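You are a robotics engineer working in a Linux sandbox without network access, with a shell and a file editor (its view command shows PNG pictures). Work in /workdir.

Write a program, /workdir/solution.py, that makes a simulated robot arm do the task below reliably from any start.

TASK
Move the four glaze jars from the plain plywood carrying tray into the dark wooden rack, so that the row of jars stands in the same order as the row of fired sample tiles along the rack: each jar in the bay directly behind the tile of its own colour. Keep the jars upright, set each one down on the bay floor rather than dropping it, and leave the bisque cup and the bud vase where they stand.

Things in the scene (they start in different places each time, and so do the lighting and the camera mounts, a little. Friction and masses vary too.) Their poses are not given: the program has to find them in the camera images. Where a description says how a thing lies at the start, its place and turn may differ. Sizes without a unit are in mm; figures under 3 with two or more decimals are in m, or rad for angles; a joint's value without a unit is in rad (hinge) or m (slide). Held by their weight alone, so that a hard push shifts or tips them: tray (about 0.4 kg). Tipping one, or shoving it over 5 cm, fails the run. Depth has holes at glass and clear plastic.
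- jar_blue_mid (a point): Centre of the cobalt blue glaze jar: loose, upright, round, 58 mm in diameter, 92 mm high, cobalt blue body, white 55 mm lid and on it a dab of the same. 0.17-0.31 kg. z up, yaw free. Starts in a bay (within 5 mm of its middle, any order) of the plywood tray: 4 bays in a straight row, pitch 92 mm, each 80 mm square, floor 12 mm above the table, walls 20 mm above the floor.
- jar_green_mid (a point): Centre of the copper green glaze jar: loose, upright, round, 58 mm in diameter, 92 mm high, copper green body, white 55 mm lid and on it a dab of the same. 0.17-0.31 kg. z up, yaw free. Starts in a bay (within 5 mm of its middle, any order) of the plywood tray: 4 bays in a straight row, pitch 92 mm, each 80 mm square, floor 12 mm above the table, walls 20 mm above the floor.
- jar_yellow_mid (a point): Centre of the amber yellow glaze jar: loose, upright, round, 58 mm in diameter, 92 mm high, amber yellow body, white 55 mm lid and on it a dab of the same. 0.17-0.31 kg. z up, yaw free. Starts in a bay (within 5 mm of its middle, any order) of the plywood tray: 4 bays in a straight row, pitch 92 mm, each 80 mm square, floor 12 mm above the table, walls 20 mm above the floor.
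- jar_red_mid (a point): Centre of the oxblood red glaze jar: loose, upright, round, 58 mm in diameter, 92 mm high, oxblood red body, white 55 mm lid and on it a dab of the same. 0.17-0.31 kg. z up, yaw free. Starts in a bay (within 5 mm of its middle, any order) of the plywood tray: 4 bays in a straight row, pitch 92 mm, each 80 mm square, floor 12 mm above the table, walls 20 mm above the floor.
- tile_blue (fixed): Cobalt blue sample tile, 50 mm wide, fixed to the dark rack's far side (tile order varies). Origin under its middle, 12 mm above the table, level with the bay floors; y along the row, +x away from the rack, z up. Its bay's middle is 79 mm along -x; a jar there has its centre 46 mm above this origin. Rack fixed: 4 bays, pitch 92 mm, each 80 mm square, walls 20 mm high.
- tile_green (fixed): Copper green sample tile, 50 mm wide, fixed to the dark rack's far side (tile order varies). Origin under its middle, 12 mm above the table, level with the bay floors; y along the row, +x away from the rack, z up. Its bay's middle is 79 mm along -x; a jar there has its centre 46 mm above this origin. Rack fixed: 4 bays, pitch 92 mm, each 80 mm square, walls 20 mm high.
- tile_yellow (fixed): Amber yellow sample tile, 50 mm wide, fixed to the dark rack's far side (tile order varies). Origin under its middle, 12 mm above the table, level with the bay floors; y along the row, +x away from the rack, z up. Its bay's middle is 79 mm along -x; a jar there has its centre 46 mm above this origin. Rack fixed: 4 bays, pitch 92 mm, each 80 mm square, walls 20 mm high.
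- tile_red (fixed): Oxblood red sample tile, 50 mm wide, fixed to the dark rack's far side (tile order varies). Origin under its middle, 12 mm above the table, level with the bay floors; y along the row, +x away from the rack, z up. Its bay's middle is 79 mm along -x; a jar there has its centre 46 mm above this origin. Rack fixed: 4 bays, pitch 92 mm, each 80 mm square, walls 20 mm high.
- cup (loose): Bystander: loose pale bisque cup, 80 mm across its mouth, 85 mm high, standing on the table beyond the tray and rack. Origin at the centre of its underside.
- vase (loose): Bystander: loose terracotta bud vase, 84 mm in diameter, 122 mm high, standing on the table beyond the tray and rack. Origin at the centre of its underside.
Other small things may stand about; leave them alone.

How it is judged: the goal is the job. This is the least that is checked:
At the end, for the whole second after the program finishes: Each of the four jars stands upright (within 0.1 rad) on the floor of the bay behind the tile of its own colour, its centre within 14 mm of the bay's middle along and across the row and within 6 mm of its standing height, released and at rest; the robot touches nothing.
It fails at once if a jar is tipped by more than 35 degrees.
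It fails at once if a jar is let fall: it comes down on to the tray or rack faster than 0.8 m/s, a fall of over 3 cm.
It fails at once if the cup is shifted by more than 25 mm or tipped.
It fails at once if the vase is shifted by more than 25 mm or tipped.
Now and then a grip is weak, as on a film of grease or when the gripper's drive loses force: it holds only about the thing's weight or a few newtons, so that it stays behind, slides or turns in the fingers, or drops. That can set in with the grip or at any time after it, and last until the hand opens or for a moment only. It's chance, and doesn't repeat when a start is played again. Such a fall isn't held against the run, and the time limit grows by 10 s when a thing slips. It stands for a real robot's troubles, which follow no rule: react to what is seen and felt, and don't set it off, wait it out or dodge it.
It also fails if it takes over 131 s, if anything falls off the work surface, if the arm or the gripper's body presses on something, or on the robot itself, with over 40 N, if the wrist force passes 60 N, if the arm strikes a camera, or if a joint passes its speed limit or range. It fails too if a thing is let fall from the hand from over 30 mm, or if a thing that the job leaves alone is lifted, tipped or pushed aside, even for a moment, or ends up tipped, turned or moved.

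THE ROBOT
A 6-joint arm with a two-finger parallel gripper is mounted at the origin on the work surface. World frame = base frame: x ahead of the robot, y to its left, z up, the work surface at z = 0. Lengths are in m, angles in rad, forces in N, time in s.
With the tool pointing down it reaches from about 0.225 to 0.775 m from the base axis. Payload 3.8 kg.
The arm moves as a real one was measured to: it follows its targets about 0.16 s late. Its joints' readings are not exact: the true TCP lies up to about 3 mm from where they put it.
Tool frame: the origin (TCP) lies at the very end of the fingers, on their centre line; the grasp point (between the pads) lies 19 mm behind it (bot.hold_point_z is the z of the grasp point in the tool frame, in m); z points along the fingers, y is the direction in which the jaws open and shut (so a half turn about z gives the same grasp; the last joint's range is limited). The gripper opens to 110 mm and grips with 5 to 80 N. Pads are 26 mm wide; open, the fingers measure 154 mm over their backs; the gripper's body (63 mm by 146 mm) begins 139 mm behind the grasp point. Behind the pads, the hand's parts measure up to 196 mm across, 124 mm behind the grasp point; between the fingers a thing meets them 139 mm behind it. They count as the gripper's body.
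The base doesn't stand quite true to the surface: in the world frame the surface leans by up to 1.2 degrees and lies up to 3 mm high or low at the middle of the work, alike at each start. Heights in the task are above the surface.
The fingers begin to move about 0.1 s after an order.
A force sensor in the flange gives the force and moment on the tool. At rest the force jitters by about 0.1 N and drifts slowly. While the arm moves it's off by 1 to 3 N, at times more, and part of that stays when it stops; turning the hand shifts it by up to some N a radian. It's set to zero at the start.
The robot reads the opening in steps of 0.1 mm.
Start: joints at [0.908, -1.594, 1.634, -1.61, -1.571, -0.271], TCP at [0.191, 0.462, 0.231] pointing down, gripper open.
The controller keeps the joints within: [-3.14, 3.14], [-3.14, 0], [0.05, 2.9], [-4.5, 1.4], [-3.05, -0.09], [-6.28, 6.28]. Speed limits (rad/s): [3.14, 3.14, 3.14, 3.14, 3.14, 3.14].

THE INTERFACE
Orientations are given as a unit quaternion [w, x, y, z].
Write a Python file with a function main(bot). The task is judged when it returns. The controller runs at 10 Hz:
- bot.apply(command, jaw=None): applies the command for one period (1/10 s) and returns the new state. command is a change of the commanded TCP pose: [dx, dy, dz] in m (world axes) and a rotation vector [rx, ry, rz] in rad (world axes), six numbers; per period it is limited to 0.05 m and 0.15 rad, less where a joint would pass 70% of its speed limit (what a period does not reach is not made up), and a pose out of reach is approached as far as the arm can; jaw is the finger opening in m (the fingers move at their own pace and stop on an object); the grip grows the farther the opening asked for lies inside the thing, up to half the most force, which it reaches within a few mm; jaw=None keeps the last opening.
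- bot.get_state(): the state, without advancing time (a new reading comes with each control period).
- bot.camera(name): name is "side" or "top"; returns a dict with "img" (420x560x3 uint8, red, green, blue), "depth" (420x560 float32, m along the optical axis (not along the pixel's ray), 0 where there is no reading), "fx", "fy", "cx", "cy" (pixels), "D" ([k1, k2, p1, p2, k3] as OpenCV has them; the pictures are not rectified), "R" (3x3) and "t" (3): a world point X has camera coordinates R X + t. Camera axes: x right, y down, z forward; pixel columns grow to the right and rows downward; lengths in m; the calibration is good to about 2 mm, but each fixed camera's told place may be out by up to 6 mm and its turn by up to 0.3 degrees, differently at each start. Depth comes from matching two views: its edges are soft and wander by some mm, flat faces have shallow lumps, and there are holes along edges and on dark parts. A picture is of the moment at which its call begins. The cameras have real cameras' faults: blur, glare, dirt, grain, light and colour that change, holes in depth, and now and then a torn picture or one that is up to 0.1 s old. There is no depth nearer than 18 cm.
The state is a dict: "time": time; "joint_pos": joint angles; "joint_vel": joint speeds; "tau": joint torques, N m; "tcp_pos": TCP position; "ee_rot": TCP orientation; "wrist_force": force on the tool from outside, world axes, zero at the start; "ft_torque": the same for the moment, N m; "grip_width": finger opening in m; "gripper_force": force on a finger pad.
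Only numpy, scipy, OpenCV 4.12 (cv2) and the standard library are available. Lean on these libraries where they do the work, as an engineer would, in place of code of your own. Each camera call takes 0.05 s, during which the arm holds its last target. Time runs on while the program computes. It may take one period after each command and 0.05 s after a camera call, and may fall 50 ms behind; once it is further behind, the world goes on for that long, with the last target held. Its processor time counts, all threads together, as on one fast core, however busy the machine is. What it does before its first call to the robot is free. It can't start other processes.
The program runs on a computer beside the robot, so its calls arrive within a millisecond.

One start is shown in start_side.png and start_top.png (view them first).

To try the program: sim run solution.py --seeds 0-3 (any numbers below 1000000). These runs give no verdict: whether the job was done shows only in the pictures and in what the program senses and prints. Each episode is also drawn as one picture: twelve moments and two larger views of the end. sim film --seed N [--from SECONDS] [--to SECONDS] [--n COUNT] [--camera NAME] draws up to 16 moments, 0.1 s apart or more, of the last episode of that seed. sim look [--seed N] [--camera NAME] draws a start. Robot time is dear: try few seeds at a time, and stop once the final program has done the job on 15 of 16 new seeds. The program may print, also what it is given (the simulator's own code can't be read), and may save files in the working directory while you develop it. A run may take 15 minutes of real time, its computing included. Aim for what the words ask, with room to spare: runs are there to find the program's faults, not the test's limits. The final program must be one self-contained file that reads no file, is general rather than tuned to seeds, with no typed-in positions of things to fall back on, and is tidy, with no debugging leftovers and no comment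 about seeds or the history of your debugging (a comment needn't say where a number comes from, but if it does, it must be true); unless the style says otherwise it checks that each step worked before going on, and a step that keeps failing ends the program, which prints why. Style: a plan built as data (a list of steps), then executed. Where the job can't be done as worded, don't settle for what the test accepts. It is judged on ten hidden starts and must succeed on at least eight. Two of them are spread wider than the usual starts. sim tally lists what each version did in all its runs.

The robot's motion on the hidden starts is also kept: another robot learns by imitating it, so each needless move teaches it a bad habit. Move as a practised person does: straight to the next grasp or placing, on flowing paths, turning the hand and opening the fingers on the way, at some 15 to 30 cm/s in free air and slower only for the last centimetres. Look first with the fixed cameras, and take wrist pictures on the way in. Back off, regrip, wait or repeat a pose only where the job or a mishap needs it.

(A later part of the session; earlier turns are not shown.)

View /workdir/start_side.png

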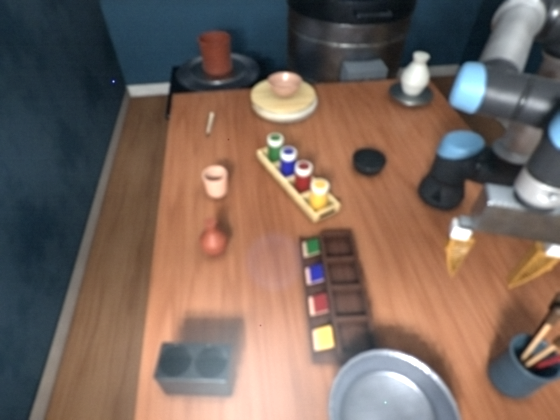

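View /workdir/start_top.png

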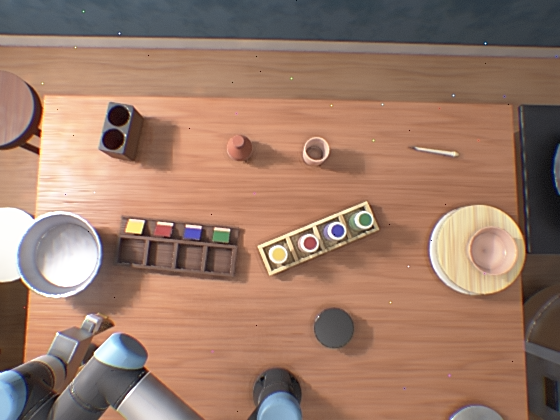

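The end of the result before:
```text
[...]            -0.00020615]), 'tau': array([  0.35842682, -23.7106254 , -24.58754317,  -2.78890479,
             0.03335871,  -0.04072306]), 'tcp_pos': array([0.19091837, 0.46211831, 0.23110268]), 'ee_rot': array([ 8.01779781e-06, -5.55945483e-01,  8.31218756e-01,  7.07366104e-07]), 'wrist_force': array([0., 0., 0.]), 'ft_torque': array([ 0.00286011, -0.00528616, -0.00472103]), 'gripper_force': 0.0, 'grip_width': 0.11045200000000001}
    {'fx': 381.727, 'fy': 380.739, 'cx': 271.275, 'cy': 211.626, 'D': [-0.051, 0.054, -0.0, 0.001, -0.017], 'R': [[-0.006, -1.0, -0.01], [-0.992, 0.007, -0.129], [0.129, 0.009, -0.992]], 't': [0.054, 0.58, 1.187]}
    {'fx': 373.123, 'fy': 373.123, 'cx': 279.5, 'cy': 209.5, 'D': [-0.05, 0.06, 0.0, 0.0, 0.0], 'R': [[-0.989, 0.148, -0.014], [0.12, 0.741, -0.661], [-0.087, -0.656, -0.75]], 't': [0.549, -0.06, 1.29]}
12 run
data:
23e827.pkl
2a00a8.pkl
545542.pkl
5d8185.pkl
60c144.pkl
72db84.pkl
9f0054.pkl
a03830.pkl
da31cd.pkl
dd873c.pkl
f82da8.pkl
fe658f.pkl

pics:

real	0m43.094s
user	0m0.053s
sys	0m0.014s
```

```bash
cd /workdir; i=0; for h in 5d8185 da31cd a03830 545542 f82da8 60c144 23e827 dd873c 72db84 2a00a8 9f0054 fe658f; do mv data/$h.pkl data/s$i.pkl; i=$((i+1)); done
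cat > v.py <<'E'
import pickle,numpy as np,cv2
D=[pickle.load(open(f'data/s{i}.pkl','rb')) for i in range(12)]
for n in('top','side'):
    im=[d[n][0]['img'][...,::-1] for d in D]
    cv2.imwrite(f'm_{n}.png',np.vstack([np.hstack(im[i:i+3]) for i in range(0,12,3)]))
E
python3 v.py
```

View /workdir/m_top.png

View /workdir/m_side.png

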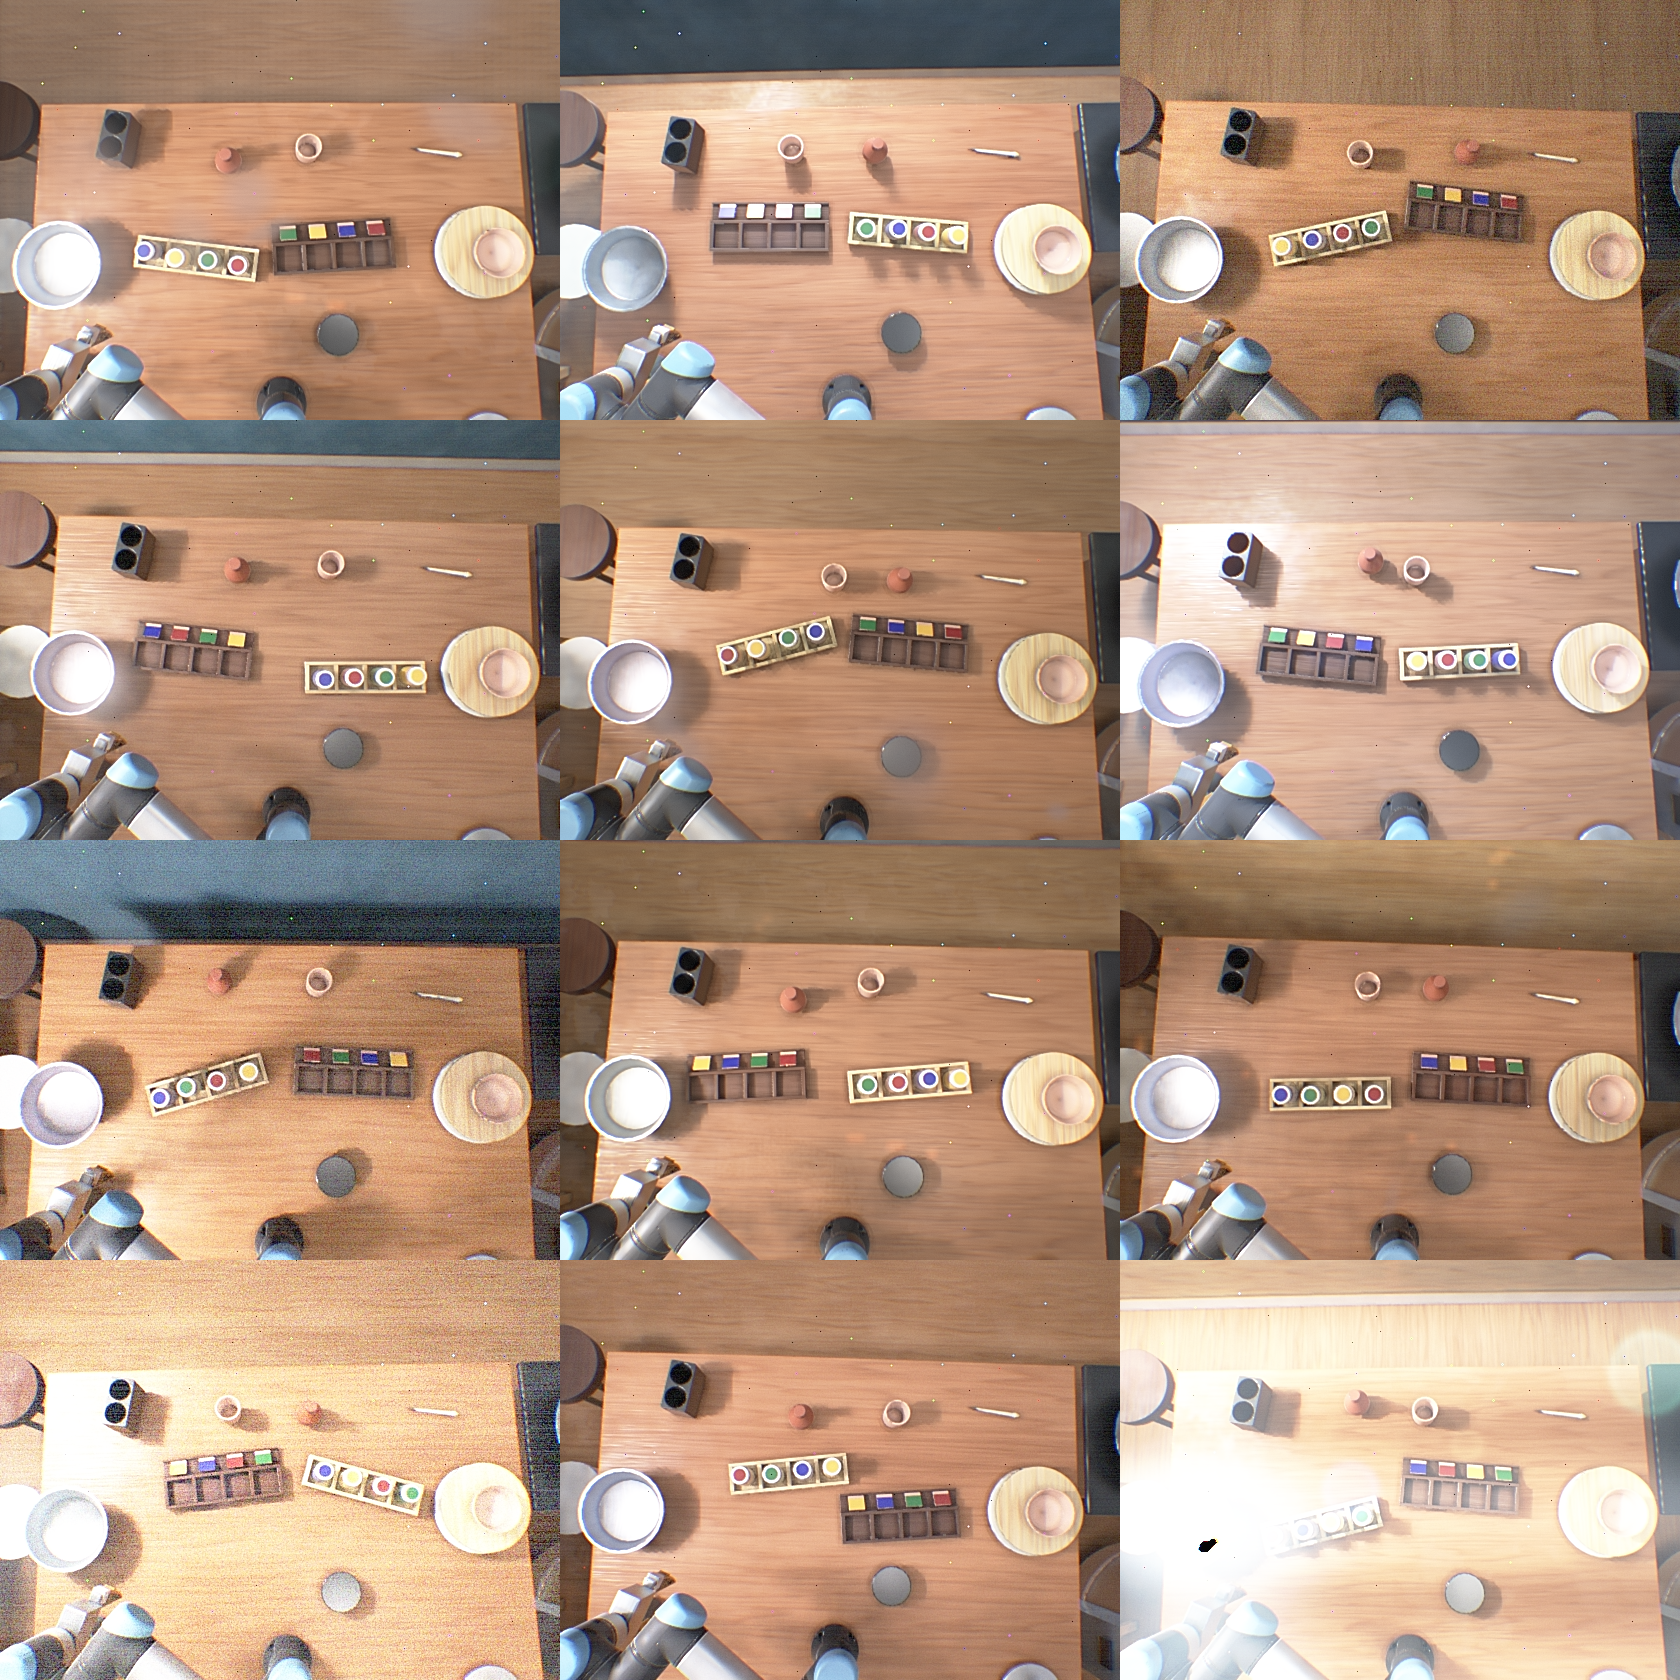

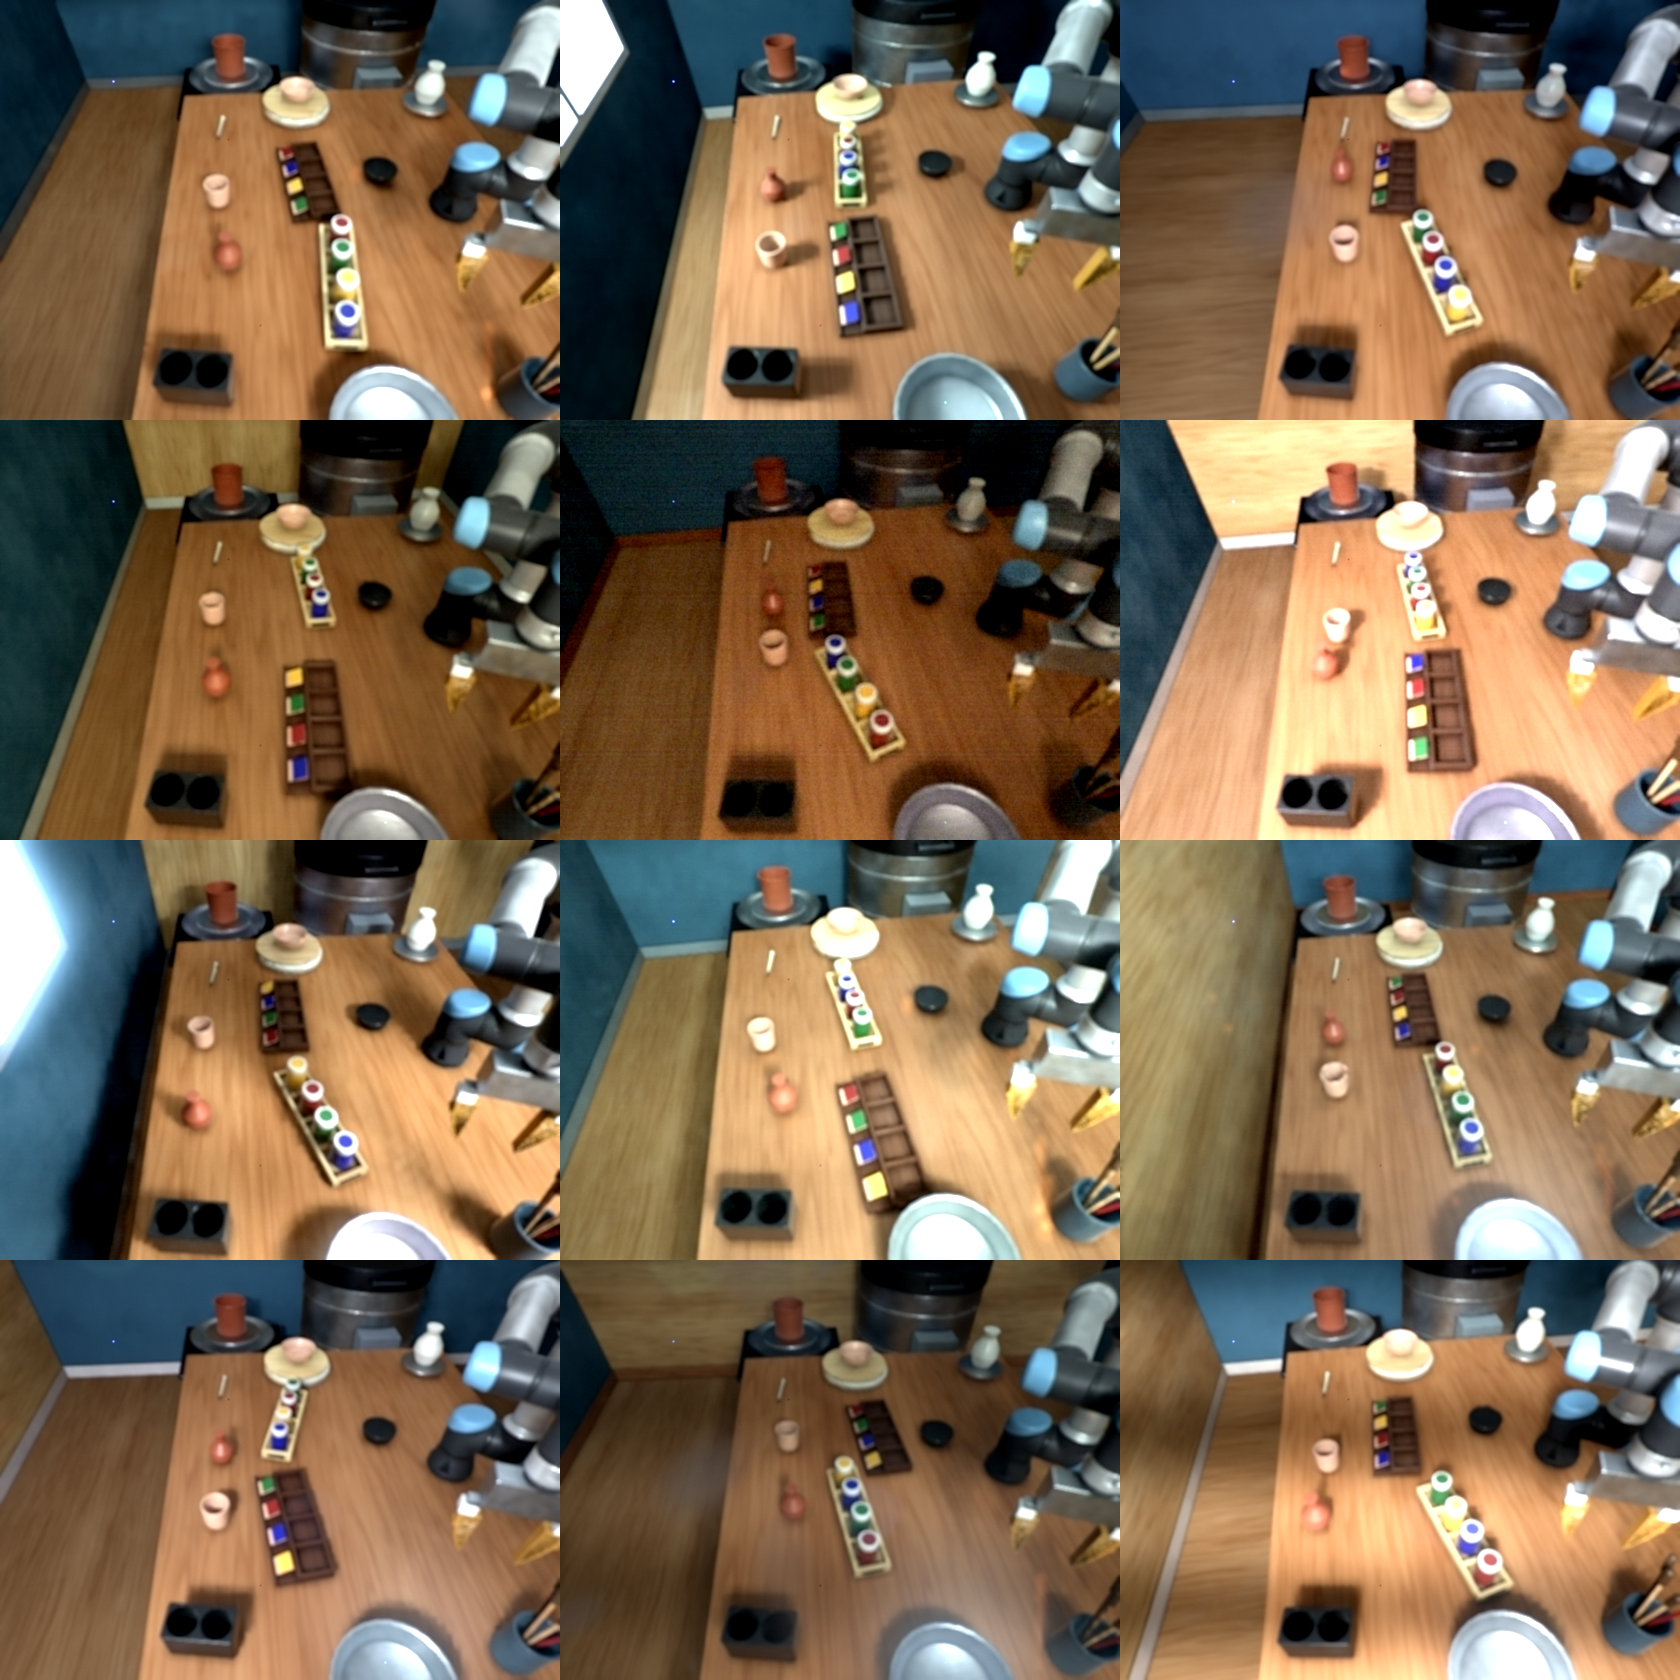

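```bash
cd /workdir; cat > v2.py <<'E'
import pickle,numpy as np,cv2,warnings
warnings.simplefilter('ignore')
D=[pickle.load(open(f'data/s{i}.pkl','rb')) for i in range(12)]
def cloud(fr):
    c=fr[0]; d=np.stack([f['depth'] for f in fr]); d[d==0]=np.nan; sd=np.nanmedian(np.nanstd(d,0)); d=np.nanmedian(d,0)
    K=np.array([[c['fx'],0,c['cx']],[0,c['fy'],c['cy']],[0,0,1]])
    uv=np.stack(np.meshgrid(np.arange(560.),np.arange(420.)),-1).reshape(-1,1,2)
    r=cv2.undistortPoints(uv,K,np.array(c['D'])).reshape(420,560,2)
    P=np.dstack([r*d[...,None],d]); return (P-c['t'])@np.array(c['R']),sd
for n in('top','side'):
    out=[]
    for d in D:
        P,sd=cloud(d[n]); m=(P[...,0]>.15)&(P[...,0]<.8)&(abs(P[...,1])<.55)&(abs(P[...,2])<.03)
        Q=P[m]
        for th in(.03,.01,.005,.004):
            A=np.c_[Q[:,0]-.5,Q[:,1],np.ones(len(Q))]; co=np.linalg.lstsq(A,Q[:,2],rcond=None)[0]; r=Q[:,2]-A@co; Q=Q[abs(r)<th]
        c=d[n][0]
        print(n,np.round(co*1000,1),round(r.std()*1000,2),round(sd*1000,2),np.round(-np.array(c['R']).T@c['t'],3),[round(f['img'].mean()) for f in d[n]])
        h=P[...,2]-co[0]*(P[...,0]-.5)-co[1]*P[...,1]-co[2]
        im=cv2.applyColorMap(np.clip(np.nan_to_num((h+.01)/.13*255),0,255).astype('u1'),cv2.COLORMAP_TURBO); im[np.isnan(h)]=255
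        out.append(cv2.resize(im[120:320,110:450] if n=='top' else im[100:380,150:430],None,fx=1.7,fy=1.7,interpolation=0))
    cv2.imwrite(f'm_{n}.png',np.vstack([np.hstack(out[i:i+3]) for i in range(0,12,3)]))
a=[cv2.resize(np.mean([f['img'] for f in D[i]['top']],0).astype('u1')[185:295,120:440,::-1],None,fx=5,fy=5,interpolation=cv2.INTER_CUBIC) for i in (7,4)]
a.append(cv2.resize(np.mean([f['img'] for f in D[3]['side']],0).astype('u1')[230:380,150:470,::-1],None,fx=5,fy=5,interpolation=cv2.INTER_CUBIC))
cv2.imwrite('z.png',np.vstack(a))
E
python3 v2.py
```

View /workdir/m_top.png

View /workdir/m_side.png

View /workdir/z.png

```text
top [12.1 -3.   4.3] 1.65 2.3 [0.433 0.037 1.221] [144, 140, 142, 142]
top [ 9.6 -0.2 -1.5] 1.71 2.34 [0.414 0.047 1.243] [150, 149, 150, 149]
top [14.9 -3.9  4.9] 1.69 2.4 [0.426 0.064 1.249] [128, 129, 131, 129]
top [12.1 -7.4  4.6] 1.67 2.34 [0.44  0.048 1.248] [139, 137, 139, 139]
top [12.4 -2.4 -2.8] 1.72 2.41 [0.417 0.035 1.244] [133, 134, 134, 133]
top [11.5 -3.8 -1.1] 1.66 2.35 [0.426 0.059 1.232] [173, 173, 173, 175]
top [12.7 -6.6 -1.8] 1.68 2.21 [0.453 0.033 1.235] [140, 139, 138, 139]
top [16.9 -4.4  0.8] 1.64 2.33 [0.414 0.038 1.225] [134, 136, 133, 133]
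top [12.3 -5.5 -1.4] 1.69 2.19 [0.446 0.056 1.239] [126, 126, 123, 121]
top [13.1 -4.7  2.5] 1.7 2.4 [0.426 0.047 1.247] [195, 193, 194, 194]
top [11.3 -0.4 -2.6] 1.72 2.38 [0.452 0.04  1.252] [144, 141, 146, 144]
top [ 9.2 -5.3  3.4] 1.72 2.4 [0.422 0.04  1.253] [215, 213, 214, 219]
side [ 7.9 -2.  -1.8] 1.44 2.54 [0.656 0.811 0.893] [97, 98, 97, 98]
side [10.4 -6.   2.4] 1.52 2.25 [0.655 0.826 0.908] [101, 101, 102, 103]
side [16.4 -2.7 -3. ] 1.5 2.67 [0.652 0.829 0.93 ] [96, 101, 99, 98]
side [13.7 -9.2  5.1] 1.49 2.4 [0.636 0.835 0.893] [69, 69, 68, 69]
side [ 9.  -2.6 -2. ] 1.46 2.49 [0.67  0.798 0.923] [56, 55, 56, 56]
side [13.1 -1.8  0.5] 1.56 2.53 [0.637 0.823 0.912] [161, 158, 163, 161]
side [16.3 -5.   2.7] 1.46 2.1 [0.656 0.813 0.906] [113, 113, 117, 119]
side [11.2 -4.  -0.5] 1.53 2.41 [0.638 0.808 0.912] [136, 135, 136, 137]
side [10.4 -7.4  4.3] 1.52 2.08 [0.669 0.814 0.933] [116, 115, 116, 115]
side [ 10.1  -0.1 -11.3] 1.53 2.65 [0.669 0.828 0.916] [101, 103, 100, 100]
side [10.  -1.3 -2.6] 1.5 2.66 [0.671 0.832 0.931] [76, 72, 70, 76]
side [12.3 -2.7  2.9] 1.54 2.39 [0.662 0.809 0.936] [123, 115, 119, 131]
```

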